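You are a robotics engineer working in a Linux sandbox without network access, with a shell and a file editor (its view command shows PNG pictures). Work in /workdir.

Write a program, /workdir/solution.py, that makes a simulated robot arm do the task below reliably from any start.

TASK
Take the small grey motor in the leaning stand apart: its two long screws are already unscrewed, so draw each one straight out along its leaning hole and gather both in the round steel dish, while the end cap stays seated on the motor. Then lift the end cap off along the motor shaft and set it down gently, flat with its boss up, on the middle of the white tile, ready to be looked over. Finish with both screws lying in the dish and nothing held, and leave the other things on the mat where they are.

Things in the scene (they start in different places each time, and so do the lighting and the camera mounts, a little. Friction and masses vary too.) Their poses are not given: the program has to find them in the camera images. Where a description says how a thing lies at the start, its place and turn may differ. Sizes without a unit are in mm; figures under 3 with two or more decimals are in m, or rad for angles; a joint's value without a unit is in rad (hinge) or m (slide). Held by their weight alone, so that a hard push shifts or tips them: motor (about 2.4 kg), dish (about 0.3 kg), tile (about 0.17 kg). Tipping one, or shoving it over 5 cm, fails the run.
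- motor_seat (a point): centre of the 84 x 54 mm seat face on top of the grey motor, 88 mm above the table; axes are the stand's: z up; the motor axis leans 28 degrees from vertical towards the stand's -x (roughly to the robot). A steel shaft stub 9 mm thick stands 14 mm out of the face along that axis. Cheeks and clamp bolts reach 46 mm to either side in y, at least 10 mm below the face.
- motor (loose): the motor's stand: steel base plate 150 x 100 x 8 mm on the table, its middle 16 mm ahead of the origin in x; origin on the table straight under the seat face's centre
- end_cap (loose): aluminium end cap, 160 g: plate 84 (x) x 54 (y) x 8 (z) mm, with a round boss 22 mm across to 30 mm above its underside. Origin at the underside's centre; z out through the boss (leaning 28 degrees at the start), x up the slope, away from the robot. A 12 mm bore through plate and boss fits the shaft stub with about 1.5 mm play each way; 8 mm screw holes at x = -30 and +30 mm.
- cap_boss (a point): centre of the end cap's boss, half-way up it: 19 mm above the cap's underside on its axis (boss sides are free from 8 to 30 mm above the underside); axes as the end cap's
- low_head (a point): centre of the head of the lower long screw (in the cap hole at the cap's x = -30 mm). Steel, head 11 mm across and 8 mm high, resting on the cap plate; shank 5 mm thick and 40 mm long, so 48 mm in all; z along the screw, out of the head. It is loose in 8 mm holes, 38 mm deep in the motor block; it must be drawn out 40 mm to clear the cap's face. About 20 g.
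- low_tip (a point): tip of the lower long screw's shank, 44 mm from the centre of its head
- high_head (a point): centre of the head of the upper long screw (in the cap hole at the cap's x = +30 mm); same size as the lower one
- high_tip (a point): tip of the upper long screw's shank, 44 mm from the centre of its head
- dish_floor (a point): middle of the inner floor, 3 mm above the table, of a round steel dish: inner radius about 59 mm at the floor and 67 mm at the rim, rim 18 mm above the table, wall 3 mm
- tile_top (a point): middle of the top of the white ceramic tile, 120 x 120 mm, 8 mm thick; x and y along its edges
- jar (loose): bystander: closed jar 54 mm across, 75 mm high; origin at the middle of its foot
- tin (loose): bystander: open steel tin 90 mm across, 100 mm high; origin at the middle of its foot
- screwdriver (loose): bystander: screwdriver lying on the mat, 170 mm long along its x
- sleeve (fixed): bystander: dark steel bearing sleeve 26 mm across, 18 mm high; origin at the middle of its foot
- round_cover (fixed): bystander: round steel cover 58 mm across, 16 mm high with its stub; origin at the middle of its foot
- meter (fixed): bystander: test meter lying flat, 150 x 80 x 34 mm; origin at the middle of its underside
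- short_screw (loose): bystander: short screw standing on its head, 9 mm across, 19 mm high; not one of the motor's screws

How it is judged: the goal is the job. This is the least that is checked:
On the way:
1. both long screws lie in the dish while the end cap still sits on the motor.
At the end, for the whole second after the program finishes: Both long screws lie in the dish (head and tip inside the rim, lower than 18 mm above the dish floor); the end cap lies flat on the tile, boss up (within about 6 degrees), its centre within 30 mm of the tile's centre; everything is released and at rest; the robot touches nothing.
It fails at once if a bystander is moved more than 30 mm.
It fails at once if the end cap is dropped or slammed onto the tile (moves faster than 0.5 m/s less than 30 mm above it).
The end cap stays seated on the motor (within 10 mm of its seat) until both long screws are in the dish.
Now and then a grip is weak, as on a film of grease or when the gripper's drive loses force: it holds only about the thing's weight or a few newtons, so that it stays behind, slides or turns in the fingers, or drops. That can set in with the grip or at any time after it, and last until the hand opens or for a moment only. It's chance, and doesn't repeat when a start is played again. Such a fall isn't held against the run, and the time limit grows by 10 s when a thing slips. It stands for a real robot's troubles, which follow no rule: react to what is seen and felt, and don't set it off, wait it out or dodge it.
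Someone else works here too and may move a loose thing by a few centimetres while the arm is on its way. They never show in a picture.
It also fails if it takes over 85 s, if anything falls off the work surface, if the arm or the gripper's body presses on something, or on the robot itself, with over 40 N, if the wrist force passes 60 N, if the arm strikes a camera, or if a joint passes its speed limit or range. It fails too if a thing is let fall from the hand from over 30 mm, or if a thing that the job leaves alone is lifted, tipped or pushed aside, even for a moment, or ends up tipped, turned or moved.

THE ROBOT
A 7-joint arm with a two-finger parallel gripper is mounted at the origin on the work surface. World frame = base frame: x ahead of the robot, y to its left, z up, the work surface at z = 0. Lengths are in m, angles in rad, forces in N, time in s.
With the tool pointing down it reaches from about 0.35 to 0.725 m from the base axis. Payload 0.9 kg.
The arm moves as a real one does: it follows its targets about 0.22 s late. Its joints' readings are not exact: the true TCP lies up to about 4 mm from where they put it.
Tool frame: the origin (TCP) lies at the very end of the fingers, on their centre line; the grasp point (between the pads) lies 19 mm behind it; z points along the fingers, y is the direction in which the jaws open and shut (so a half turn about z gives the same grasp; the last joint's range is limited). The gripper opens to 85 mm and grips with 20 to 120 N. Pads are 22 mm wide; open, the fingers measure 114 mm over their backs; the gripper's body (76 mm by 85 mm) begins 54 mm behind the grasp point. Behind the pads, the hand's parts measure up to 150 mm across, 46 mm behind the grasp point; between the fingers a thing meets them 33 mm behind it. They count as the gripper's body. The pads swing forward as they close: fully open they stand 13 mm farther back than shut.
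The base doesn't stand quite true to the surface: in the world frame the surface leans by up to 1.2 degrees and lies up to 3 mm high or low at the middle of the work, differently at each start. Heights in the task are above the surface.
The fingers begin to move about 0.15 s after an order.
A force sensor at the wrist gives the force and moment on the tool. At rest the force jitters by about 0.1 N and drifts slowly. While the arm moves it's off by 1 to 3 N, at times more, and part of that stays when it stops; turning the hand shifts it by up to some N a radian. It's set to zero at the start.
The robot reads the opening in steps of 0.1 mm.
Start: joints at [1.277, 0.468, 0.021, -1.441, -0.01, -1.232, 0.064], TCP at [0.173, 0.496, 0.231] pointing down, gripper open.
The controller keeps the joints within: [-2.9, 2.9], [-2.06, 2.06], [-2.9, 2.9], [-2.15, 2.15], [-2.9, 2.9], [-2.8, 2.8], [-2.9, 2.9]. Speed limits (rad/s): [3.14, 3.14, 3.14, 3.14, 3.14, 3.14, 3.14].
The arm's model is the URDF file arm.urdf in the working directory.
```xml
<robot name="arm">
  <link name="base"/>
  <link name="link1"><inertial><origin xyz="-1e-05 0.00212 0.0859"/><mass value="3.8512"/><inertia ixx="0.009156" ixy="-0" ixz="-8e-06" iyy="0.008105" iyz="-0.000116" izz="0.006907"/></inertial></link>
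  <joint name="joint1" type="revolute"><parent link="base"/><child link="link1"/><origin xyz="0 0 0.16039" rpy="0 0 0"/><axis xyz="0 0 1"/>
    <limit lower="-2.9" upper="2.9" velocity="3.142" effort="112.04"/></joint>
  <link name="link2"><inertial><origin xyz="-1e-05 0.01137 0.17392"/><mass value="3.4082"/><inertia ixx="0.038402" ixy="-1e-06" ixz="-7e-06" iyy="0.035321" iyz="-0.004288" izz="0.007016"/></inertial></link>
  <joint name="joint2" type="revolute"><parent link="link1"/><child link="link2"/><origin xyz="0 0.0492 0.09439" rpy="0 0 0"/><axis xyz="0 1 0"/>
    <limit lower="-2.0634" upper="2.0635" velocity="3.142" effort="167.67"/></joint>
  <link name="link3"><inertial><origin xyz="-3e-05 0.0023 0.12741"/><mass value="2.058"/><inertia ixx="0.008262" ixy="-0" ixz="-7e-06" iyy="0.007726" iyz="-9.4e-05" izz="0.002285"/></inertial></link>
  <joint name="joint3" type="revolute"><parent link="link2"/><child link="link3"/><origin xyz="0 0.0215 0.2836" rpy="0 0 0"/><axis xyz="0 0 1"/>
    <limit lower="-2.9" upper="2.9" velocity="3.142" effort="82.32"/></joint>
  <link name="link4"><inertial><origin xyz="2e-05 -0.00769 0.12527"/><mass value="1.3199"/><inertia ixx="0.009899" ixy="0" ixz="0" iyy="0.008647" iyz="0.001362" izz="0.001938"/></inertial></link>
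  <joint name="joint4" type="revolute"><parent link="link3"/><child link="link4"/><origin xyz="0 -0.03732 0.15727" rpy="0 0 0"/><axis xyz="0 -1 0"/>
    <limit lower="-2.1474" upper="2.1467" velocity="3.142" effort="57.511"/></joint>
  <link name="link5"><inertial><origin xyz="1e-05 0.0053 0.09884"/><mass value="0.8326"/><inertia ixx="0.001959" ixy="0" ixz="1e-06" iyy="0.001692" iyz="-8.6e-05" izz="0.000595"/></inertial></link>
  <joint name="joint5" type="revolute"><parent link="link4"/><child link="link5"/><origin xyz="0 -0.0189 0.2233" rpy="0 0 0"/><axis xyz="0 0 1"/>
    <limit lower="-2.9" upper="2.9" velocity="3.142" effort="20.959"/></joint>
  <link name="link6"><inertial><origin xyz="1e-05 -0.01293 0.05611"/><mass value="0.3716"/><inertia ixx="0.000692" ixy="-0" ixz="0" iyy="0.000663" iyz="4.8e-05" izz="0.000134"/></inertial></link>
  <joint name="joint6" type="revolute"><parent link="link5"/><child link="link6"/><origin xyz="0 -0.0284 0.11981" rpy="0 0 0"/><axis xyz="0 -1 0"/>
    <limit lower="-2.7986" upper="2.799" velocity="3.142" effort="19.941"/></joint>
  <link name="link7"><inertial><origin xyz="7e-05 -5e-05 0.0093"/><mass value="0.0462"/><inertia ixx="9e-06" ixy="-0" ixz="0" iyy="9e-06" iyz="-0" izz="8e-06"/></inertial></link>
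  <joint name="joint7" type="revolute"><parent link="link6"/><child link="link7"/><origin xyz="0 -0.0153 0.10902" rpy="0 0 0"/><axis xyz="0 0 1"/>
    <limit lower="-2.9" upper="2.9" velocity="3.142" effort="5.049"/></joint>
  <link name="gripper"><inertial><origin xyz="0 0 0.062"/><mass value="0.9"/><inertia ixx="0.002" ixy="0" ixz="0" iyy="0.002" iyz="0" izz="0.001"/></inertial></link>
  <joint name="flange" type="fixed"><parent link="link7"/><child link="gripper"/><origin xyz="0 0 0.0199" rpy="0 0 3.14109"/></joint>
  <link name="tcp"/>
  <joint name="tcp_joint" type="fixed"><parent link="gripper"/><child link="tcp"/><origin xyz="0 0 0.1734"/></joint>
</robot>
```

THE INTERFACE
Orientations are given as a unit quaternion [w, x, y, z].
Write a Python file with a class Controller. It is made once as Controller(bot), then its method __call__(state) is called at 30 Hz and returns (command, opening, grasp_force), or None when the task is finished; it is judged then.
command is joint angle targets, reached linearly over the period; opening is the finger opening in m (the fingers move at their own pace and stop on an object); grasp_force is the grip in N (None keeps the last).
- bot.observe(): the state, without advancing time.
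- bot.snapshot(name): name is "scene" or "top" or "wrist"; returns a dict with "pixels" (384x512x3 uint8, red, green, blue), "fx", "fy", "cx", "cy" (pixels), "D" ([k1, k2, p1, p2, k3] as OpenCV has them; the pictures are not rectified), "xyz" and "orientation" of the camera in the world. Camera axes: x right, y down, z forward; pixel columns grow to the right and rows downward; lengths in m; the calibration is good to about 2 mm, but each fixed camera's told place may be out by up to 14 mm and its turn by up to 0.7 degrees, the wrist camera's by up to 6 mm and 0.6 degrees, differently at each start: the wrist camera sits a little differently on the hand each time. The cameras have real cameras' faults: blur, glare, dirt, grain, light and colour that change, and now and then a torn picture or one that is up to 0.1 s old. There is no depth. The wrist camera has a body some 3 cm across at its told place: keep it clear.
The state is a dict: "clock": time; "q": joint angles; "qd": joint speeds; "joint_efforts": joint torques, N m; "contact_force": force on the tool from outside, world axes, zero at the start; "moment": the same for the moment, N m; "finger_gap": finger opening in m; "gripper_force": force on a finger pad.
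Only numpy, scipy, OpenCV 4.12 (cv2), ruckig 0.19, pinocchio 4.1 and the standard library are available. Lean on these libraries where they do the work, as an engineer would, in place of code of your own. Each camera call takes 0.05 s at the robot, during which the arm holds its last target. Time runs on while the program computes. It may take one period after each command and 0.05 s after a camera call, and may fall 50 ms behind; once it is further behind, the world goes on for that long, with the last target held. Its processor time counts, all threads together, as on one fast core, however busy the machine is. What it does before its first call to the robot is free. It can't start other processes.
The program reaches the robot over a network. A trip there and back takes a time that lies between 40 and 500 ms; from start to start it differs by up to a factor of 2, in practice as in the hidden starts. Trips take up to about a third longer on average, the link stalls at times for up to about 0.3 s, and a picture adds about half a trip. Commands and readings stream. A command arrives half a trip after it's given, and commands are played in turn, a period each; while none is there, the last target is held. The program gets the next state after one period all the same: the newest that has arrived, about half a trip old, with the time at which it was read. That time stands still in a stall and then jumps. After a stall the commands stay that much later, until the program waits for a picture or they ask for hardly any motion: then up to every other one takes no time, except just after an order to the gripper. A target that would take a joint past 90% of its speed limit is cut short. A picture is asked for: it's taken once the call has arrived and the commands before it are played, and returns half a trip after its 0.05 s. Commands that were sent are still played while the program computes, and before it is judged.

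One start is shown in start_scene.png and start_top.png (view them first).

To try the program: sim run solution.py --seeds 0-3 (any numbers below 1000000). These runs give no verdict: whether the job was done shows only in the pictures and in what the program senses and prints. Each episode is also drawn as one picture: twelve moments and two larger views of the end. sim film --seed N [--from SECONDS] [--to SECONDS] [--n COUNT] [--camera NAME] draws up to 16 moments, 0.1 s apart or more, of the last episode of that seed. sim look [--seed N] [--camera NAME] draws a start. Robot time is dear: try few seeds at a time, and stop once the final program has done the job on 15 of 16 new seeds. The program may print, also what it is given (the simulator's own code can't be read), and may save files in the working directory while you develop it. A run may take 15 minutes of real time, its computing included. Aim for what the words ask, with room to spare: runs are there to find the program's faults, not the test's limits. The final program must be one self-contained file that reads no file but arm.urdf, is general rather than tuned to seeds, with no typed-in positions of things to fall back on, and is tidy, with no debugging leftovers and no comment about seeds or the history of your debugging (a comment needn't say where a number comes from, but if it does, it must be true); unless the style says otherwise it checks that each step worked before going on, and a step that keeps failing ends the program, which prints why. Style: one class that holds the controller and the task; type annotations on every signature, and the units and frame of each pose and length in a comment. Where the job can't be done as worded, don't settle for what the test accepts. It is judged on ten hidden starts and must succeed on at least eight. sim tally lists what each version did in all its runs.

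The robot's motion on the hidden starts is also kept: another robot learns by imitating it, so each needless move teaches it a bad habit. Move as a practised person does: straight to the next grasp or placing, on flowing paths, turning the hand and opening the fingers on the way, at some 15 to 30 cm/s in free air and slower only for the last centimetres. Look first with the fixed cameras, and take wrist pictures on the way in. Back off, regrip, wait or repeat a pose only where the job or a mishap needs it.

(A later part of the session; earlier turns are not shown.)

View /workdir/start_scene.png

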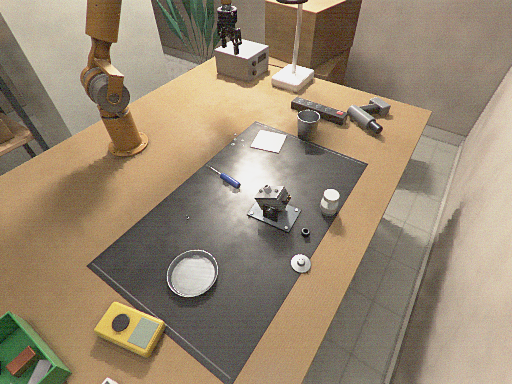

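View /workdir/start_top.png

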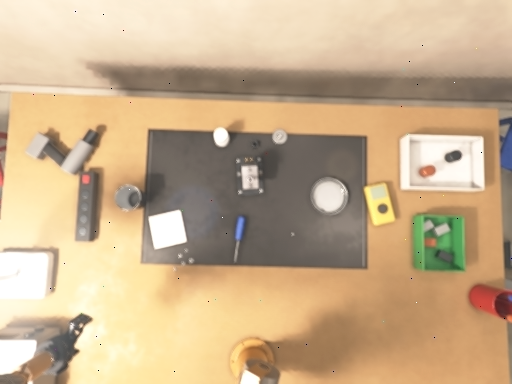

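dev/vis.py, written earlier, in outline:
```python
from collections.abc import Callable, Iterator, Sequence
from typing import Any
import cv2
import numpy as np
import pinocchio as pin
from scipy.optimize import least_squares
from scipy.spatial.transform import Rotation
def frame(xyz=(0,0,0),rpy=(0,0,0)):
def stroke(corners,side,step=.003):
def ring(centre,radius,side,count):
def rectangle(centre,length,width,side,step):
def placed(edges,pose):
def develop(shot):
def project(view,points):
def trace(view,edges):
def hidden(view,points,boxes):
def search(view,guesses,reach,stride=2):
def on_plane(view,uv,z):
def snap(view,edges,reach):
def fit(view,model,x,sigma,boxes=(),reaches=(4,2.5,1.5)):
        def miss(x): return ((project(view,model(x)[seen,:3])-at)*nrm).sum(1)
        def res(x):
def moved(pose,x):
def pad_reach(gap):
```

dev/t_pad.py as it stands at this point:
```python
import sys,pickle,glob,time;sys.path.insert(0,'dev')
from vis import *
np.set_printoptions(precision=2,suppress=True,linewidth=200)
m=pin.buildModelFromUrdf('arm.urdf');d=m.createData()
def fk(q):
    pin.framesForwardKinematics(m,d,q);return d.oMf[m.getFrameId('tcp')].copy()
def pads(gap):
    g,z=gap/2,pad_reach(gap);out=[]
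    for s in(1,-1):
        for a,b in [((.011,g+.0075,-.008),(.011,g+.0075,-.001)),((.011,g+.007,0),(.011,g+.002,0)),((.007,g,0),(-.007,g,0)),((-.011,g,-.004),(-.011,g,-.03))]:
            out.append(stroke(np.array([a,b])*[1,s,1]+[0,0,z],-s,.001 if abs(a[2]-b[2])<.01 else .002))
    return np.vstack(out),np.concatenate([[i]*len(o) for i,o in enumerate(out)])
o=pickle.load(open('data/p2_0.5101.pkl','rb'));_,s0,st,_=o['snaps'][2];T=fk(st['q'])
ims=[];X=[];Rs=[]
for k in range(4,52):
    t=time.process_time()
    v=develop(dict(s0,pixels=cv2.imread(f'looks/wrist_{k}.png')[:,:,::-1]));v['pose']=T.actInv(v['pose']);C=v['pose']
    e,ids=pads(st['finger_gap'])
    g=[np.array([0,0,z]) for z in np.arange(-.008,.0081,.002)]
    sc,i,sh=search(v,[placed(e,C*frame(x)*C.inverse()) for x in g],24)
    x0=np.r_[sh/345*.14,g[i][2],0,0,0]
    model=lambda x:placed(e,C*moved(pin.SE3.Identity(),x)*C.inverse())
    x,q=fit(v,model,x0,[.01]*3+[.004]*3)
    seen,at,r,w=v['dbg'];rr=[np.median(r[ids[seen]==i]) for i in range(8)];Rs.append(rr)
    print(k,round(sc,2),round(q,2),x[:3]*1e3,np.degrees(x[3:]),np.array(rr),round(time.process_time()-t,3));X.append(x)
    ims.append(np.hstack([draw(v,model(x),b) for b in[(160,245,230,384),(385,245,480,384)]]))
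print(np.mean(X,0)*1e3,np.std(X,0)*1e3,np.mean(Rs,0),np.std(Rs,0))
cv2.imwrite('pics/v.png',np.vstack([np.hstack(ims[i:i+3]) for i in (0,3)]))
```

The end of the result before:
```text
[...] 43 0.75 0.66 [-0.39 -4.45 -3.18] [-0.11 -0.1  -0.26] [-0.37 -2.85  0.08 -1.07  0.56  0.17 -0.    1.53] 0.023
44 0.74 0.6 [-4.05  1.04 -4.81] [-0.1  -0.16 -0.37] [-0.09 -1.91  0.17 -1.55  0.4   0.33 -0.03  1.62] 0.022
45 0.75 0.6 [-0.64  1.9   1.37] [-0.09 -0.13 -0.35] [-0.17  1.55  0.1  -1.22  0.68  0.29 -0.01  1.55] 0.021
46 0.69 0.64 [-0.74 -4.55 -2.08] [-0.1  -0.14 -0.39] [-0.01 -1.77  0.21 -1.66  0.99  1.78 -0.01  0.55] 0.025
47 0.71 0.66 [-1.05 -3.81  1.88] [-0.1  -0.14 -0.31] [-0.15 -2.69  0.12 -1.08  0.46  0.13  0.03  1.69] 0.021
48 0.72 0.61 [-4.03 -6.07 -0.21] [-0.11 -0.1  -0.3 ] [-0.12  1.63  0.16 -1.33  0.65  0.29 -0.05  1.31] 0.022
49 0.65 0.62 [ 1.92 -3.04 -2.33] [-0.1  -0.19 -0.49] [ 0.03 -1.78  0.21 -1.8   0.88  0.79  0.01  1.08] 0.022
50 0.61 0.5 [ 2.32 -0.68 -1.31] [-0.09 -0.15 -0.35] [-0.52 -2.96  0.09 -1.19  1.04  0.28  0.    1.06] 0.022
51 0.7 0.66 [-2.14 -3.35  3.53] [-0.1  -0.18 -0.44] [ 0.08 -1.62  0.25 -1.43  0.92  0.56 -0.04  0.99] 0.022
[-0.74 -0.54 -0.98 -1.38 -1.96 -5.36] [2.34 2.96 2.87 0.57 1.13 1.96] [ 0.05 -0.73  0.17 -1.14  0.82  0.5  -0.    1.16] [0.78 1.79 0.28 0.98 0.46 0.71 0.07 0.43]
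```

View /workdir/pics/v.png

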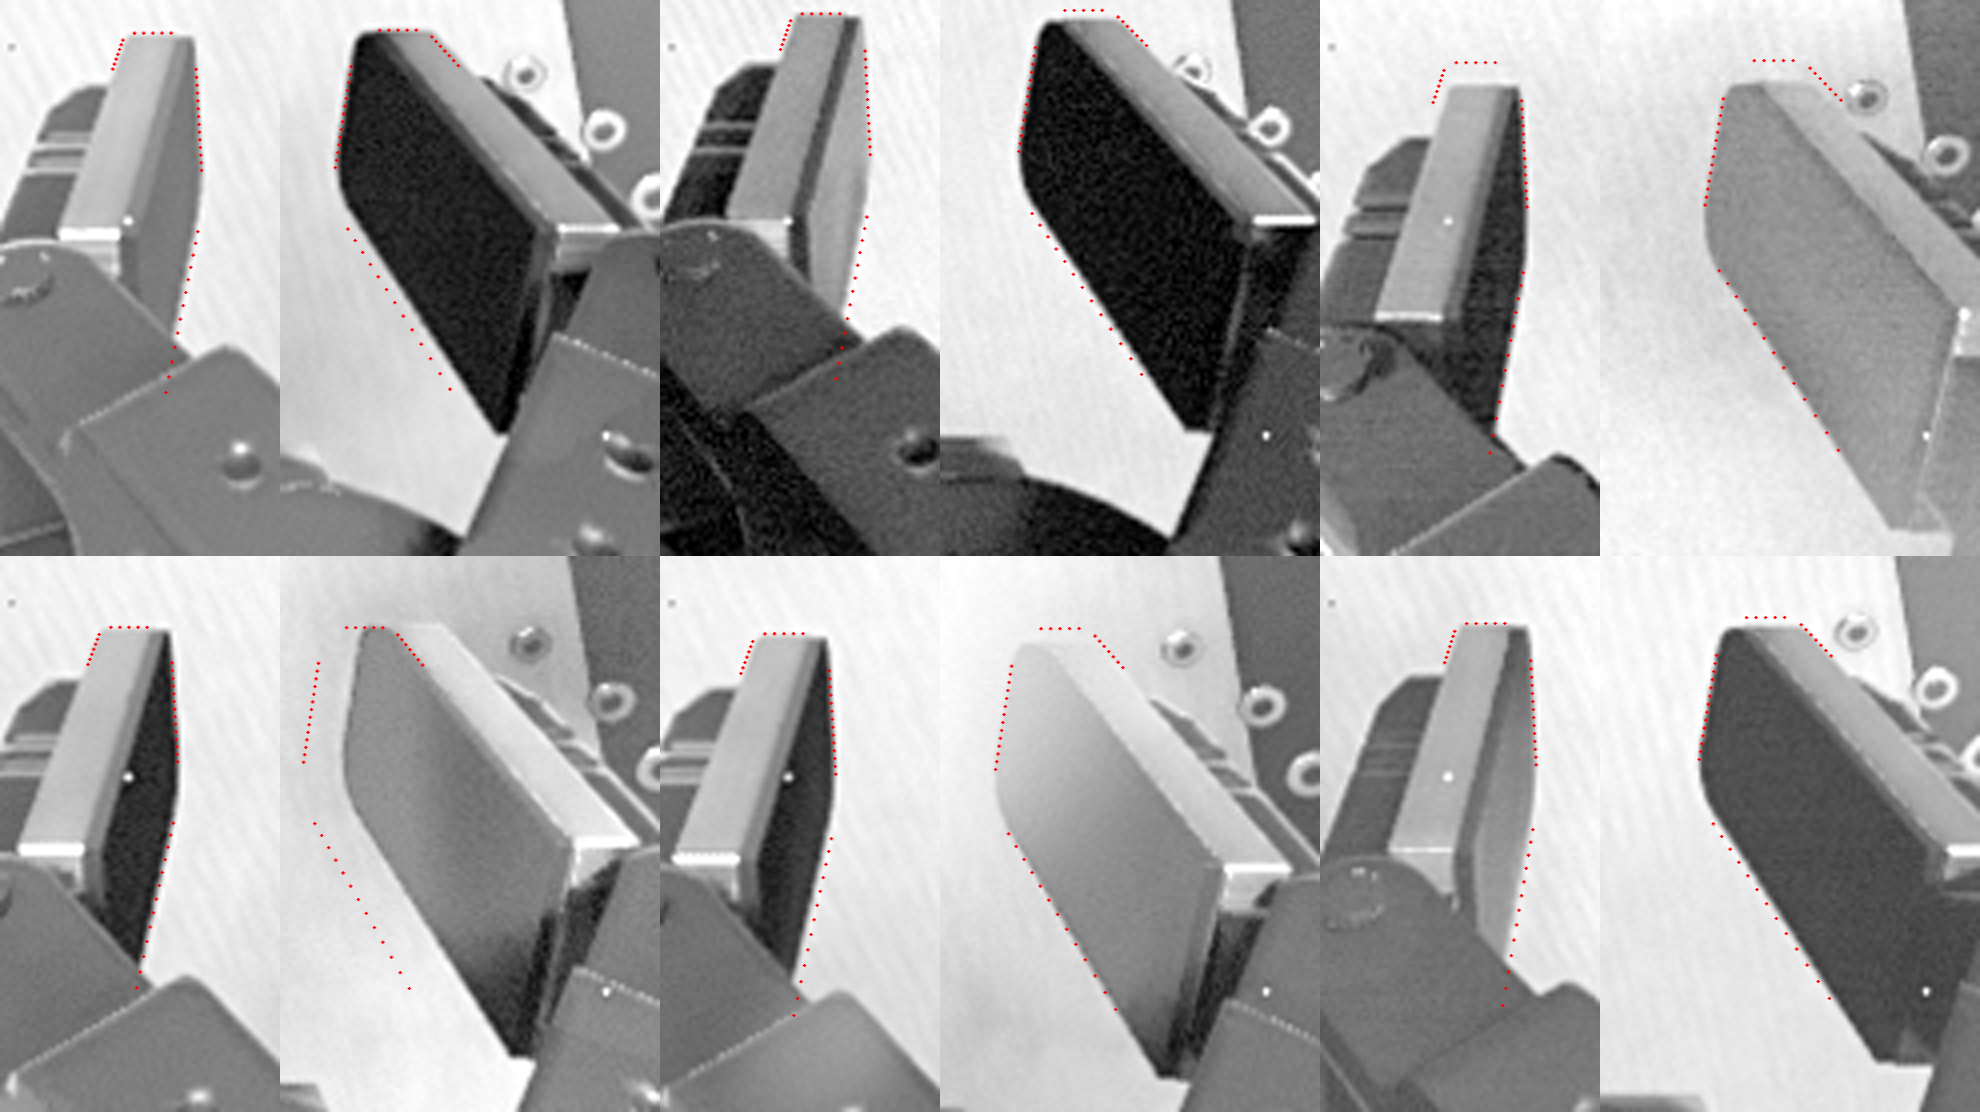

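```bash
cd /workdir; cat > dev/t_pad.py <<'E'
import sys,pickle,glob,time;sys.path.insert(0,'dev')
from vis import *
np.set_printoptions(precision=2,suppress=True,linewidth=200)
m=pin.buildModelFromUrdf('arm.urdf');d=m.createData()
def fk(q):
    pin.framesForwardKinematics(m,d,q);return d.oMf[m.getFrameId('tcp')].copy()
def pads(gap,p):
    g,z=gap/2,pad_reach(gap);out=[]
    zt,yo,xb,yb,yi,tilt=p
    for s in(1,-1):
        for a,b,sg in [((.011,yo,-.009),(.011,yo,-.002),-1),((.011,.0068,zt),(.011,.002,zt),-1),((.006,0,0),(-.006,0,0),-1),((xb,yb,-.005),(xb,yb,-.03 if s>0 else -.019),-1),((.011,yi,-.004),(.011,yi,-.034),-1)]:
            P=np.array([a,b]);P[:,1]+=tilt*P[:,2]*10
            n={0:6,1:8,2:10,3:12,4:8}[len(out)%5]
            out.append(stroke((P+[0,g,z])*[1,s,1],sg*s*(-1 if len(out)%5==4 else 1),np.linalg.norm(np.subtract(a,b))/n))
    return np.vstack(out),np.concatenate([[i]*len(o) for i,o in enumerate(out)])
o=pickle.load(open('data/p2_0.5101.pkl','rb'));_,s0,st,_=o['snaps'][2];T=fk(st['q'])
V=[]
for k in range(4,52):
    v=develop(dict(s0,pixels=cv2.imread(f'looks/wrist_{k}.png')[:,:,::-1]));v['pose']=T.actInv(v['pose']);C=v['pose'];V.append(v)
p=np.array([-.002,.0075,-.011,0,.0015,0]);gap=st['finger_gap']
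pose=lambda x:C*moved(pin.SE3.Identity(),x)*C.inverse()
for it in range(4):
  ims=[];X=[];Rs=[];Q=[]
  for k,v in enumerate(V):
    e,ids=pads(gap,p)
    g=[np.array([0,0,z]) for z in np.arange(-.008,.0081,.001)]
    sc,i,sh=search(v,[placed(e,C*frame(x)*C.inverse()) for x in g],24,1)
    x0=np.r_[sh/345*.152,g[i][2],0,0,0]
    model=lambda x:placed(e,pose(x))
    x,q=fit(v,model,x0,[.01]*3+[.004]*3,reaches=(3,2,1.5))
    seen,at,r,w=v['dbg'];rr=[np.median(r[ids[seen]==i]) for i in range(10)];Rs.append(rr);X.append(x);Q.append(q)
    if it==3:print(k+4,round(sc,2),round(q,2),x[:3]*1e3,np.degrees(x[3:]),np.array(rr))
    ims.append(np.hstack([draw(v,model(x),b) for b in[(160,245,230,384),(385,245,480,384)]]))
  print(np.mean(X,0)*1e3,np.std(X,0)*1e3,np.median(Rs,0),np.mean(Q))
  def res(z):
    e,_=pads(gap,z[:6]);out=[]
    for v,x in zip(V,z[6:].reshape(-1,6)):
        seen,at,r,w=v['dbg'];uv,n=trace(v,placed(e,pose(x))[seen]);out+=[w*((uv-at)*n).sum(1),x/np.array([.01]*3+[.004]*3)]
    return np.concatenate(out+[(z[:6]-p)/.002])
  z=least_squares(res,np.r_[p,np.ravel(X)],loss='soft_l1',f_scale=.4,x_scale=.001,max_nfev=5).x
  p=z[:6];print('p',p*1e3)
cv2.imwrite('pics/v.png',np.vstack([np.hstack(ims[i:i+3]) for i in (0,3)]))
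E
OMP_NUM_THREADS=1 python dev/t_pad.py
```

View /workdir/pics/v.png

```text
[-0.83 -1.29 -1.35 -1.42 -0.47 -0.75] [2.26 2.79 2.67 0.86 1.99 3.76] [-0.68 -0.16  0.13 -1.22  0.05  1.66  0.05 -0.17  0.36  0.08] 0.7726372766193311
p [ -2.07   6.98 -10.58   0.31   1.51  -0.05]
[-0.83 -1.06 -1.1  -0.34  0.04 -1.2 ] [2.25 2.77 2.7  0.61 1.68 3.67] [ 0.24 -0.13  0.1   0.   -0.08  0.14 -0.07  0.14 -0.27  0.35] 0.9476959233592467
p [ -2.82   6.7  -10.24  -0.08   1.41  -0.04]
[-0.95 -1.43 -1.27  0.07  0.56 -0.23] [2.22 2.74 2.7  0.62 1.98 3.68] [ 0.15  0.02 -0.01  0.01  0.12  0.06 -0.01 -0.03 -0.    0.1 ] 0.9382426190589636
p [ -2.82   6.7  -10.24  -0.08   1.42  -0.04]
4 0.97 0.98 [-0.62 -3.84  2.93] [-0.01  0.01 -0.34] [ 0.08  0.07  0.09 -0.1   0.03  0.03  0.1  -0.03 -0.05  0.18]
5 0.97 0.89 [ 0.91 -6.09  0.27] [0.02 0.07 0.18] [ 0.14 -0.02 -0.03 -0.04  1.82  0.09 -0.11  0.04 -0.03  0.08]
6 0.92 0.94 [ 1.53 -0.34 -5.38] [-0.04 -0.12 -0.24] [ 0.24 -0.13  0.24  0.03 -0.51  0.37  0.11 -0.01  0.03  0.16]
7 0.85 0.81 [-2.37 -1.06 -2.46] [-0.06  0.01 -0.28] [-1.36  2.5   0.09 -0.   -0.11  0.13  0.16 -0.08 -0.03  0.31]
8 0.89 0.89 [-2.8   0.24 -1.81] [-0.02  0.14  0.29] [-1.02 -0.16 -0.04  0.13 -0.16  0.05 -0.11 -0.12  0.    0.17]
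9 0.97 0.98 [ 1.67 -0.94 -2.49] [0.05 0.1  0.01] [ 0.33  0.1  -0.07  0.02  0.33 -0.02 -0.03  0.01 -0.04  0.  ]
10 0.93 0.94 [-4.19  1.08  2.83] [-0.03 -0.09 -0.22] [-0.35 -0.06  0.03 -0.19  0.07  0.07  0.02  0.04 -0.    0.06]
11 0.96 0.96 [0.86 2.47 1.8 ] [-0.01  0.2   0.15] [ 0.01  0.02 -0.03  0.08 -0.13  0.01 -0.02 -0.15 -0.07  0.42]
12 0.91 0.93 [-0.84 -2.24 -4.99] [ 0.02 -0.05  0.01] [-0.27  0.09 -0.08 -0.23  0.63  0.01 -0.14  0.48  0.04 -0.25]
13 0.98 0.94 [ 2.16 -0.46 -3.67] [0.08 0.18 0.15] [ 0.2   0.11 -0.11 -0.01  0.98 -0.01 -0.05 -0.15  0.17 -0.03]
14 0.96 0.95 [ 0.97  1.36 -1.22] [ 0.04 -0.05 -0.08] [ 0.16  0.18 -0.08 -0.09  0.4   0.1  -0.01  0.18  0.17 -0.3 ]
15 0.94 0.89 [-5.83 -1.4  -4.88] [-0.04 -0.04 -0.1 ] [-0.09  0.04  0.03 -0.05  2.47 -0.11  0.04 -0.04 -0.05  0.06]
16 0.96 0.95 [-1.79  2.44 -3.37] [0.02 0.13 0.1 ] [ 0.14  0.06 -0.07 -0.08  0.74  0.05 -0.07 -0.04  0.01  0.11]
17 0.97 0.98 [-1.65 -3.73 -5.61] [0.02 0.13 0.32] [ 0.48 -0.06 -0.05  0.08  0.09  0.06 -0.17 -0.04  0.02  0.04]
18 0.97 0.9 [ 0.45  2.94 -3.9 ] [0.01 0.04 0.24] [ 0.23 -0.04 -0.02  0.1   2.35  0.03 -0.14  0.04 -0.01  0.03]
19 0.95 0.91 [-3.59  0.1  -0.43] [0.03 0.08 0.26] [ 0.11 -0.07 -0.05  0.03  2.54 -0.09 -0.16 -0.02 -0.01  0.08]
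20 0.97 0.95 [-0.21 -1.15 -3.38] [-0.03 -0.05 -0.21] [ 0.09  0.01  0.07 -0.08  0.58 -0.    0.05 -0.02  0.    0.09]
21 0.97 0.92 [-0.76 -2.8  -3.18] [0.05 0.18 0.01] [ 0.26  0.1  -0.05  0.07  1.76 -0.01  0.02 -0.07 -0.07  0.21]
22 0.96 0.94 [ 0.32 -0.08  1.04] [-0.   -0.05 -0.22] [ 0.16  0.08  0.08  0.2  -0.45  0.17  0.12 -0.05  0.02  0.17]
23 0.98 0.97 [-0.05  1.02 -5.5 ] [-0.03  0.09  0.18] [ 0.15 -0.01 -0.02  0.1   0.01  0.17 -0.06 -0.02  0.01  0.09]
24 0.89 0.85 [-4.97 -6.4  -0.18] [-0.02 -0.09 -0.24] [-0.61 -0.78  0.06 -0.22  0.13  0.01  0.02  0.05 -0.02  0.04]
25 0.96 0.92 [-3.92  1.19 -0.82] [ 0.01 -0.18 -0.29] [ 0.12  0.15  0.02 -0.01  1.79 -0.03  0.07  0.13  0.02 -0.2 ]
26 0.94 0.95 [-1.62  3.47 -0.97] [0.02 0.   0.12] [ 0.16 -0.   -0.02  0.09  0.01 -0.2  -0.04 -0.08 -0.03  0.09]
27 0.98 0.98 [ 2.46 -2.15  0.82] [ 0.05  0.21 -0.01] [ 0.44  0.08 -0.05 -0.08  0.39  0.17 -0.01 -0.08  0.03  0.25]
28 0.92 0.94 [-3.57 -4.43  0.74] [0.07 0.2  0.05] [ 0.5   0.13 -0.13  0.12  0.22 -0.06 -0.03 -0.09 -0.09  0.52]
29 0.83 0.87 [ 0.03  2.27 -2.88] [-0.03 -0.08 -0.39] [-0.22  0.01  0.14 -0.07 -0.02  0.31  0.18  0.02 -0.03  0.34]
30 0.93 0.86 [-0.34  1.15  2.16] [ 0.04 -0.1  -0.17] [ 0.18  0.23 -0.02 -0.18  0.97  0.45  0.02  0.32  0.46 -0.92]
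31 0.96 0.95 [ 3.37 -4.14 -2.59] [0.04 0.26 0.38] [ 0.31  0.02 -0.11  0.05  0.13  0.06 -0.15 -0.11  0.    0.2 ]
32 0.98 0.97 [-1.08 -1.07 -3.45] [ 0.05 -0.01  0.25] [ 0.29 -0.04 -0.05 -0.06  0.47  0.04 -0.18  0.08  0.05 -0.19]
33 0.96 0.98 [-0.11 -6.83 -1.32] [-0.   -0.04  0.25] [ 0.29 -0.06 -0.04  0.05  0.09  0.15 -0.16  0.06  0.06 -0.11]
34 0.97 0.98 [-3.17  2.19 -1.04] [0.02 0.13 0.02] [ 0.26  0.03  0.01  0.17 -0.21  0.09  0.01 -0.09 -0.02  0.17]
35 0.85 0.88 [0.82 0.9  3.78] [-0.02 -0.13 -0.38] [ 0.12  0.07  0.11  0.08 -0.25  0.03  0.31  0.04  0.09  0.03]
36 0.95 0.96 [ 1.6  -2.6   1.69] [ 0.07  0.03 -0.16] [ 0.4   0.11 -0.01 -0.05  0.25  0.06  0.03  0.03 -0.03 -0.05]
37 0.97 0.95 [-1.82 -1.06  2.8 ] [-0.03 -0.03  0.11] [ 0.07 -0.12  0.08  0.08 -0.59  0.14 -0.01 -0.02  0.07  0.  ]
38 0.95 0.89 [ 0.81  1.68 -1.9 ] [-0.02 -0.02  0.23] [-0.11 -0.09 -0.01 -0.02  2.21 -0.06 -0.14  0.06  0.03 -0.05]
39 0.98 0.93 [ 2.02 -3.55 -1.69] [ 0.01 -0.01 -0.18] [ 0.24 -0.    0.06 -0.05  2.53  0.03  0.04  0.   -0.01  0.03]
40 0.94 0.95 [-4.16 -1.91  3.5 ] [-0.04 -0.19 -0.29] [ 0.35 -0.04  0.16  0.09 -0.41  0.21  0.1   0.07  0.01 -0.04]
41 0.98 0.97 [-1.02 -3.39 -6.31] [0.   0.19 0.07] [ 0.06  0.05 -0.09 -0.08  0.45  0.05 -0.03 -0.08 -0.01  0.15]
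42 0.96 0.9 [-3.08 -0.68 -1.25] [ 0.05  0.04 -0.13] [-0.07  0.17 -0.07 -0.13  1.1  -0.1  -0.02  0.09 -0.07 -0.03]
43 0.98 0.98 [-0.94 -5.03 -3.2 ] [0.06 0.19 0.23] [ 0.33  0.01 -0.07 -0.04  0.46 -0.01 -0.12 -0.05 -0.05  0.09]
44 0.96 0.98 [-4.55 -0.   -4.92] [-0.04  0.09 -0.  ] [ 0.2   0.02 -0.   -0.04  0.16  0.02 -0.04 -0.03 -0.04  0.19]
45 0.95 0.96 [-0.99  0.93  1.15] [-0.01  0.09  0.09] [ 0.16 -0.06  0.06  0.14 -0.31  0.13  0.   -0.1   0.02  0.25]
46 0.97 0.98 [-0.82 -4.94 -2.3 ] [ 0.02 -0.1  -0.34] [ 0.26  0.09  0.09  0.13 -0.32 -0.15  0.16 -0.04 -0.15  0.12]
47 0.97 0.98 [-1.84 -4.64  1.85] [0.   0.21 0.11] [ 0.32  0.05 -0.07  0.11  0.1   0.06 -0.   -0.16 -0.01  0.29]
48 0.97 0.97 [-4.25 -6.71 -0.32] [0.05 0.06 0.07] [ 0.33  0.02 -0.02  0.02  0.08  0.02 -0.07  0.01 -0.04  0.09]
49 0.96 0.98 [ 1.66 -3.98 -2.51] [-0.06 -0.06 -0.24] [ 0.09  0.02  0.09  0.08 -0.38  0.07  0.11 -0.07 -0.04  0.12]
50 0.93 0.92 [ 2.49 -1.47 -1.42] [ 0.   -0.08  0.21] [ 0.01 -0.16  0.07  0.01 -0.   -0.01 -0.17  0.08  0.03 -0.22]
51 0.98 0.98 [-2.14 -4.1   3.48] [ 0.01 -0.11 -0.16] [ 0.41  0.06  0.04  0.11 -0.11  0.05  0.03  0.07 -0.   -0.06]
[-0.94 -1.41 -1.26  0.13  0.51 -0.21] [2.22 2.74 2.7  0.62 1.99 3.68] [ 0.16  0.02 -0.02  0.02  0.13  0.04 -0.01 -0.02 -0.    0.09] 0.9378230846696592
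p [ -2.82   6.7  -10.24  -0.08   1.42  -0.04]
```

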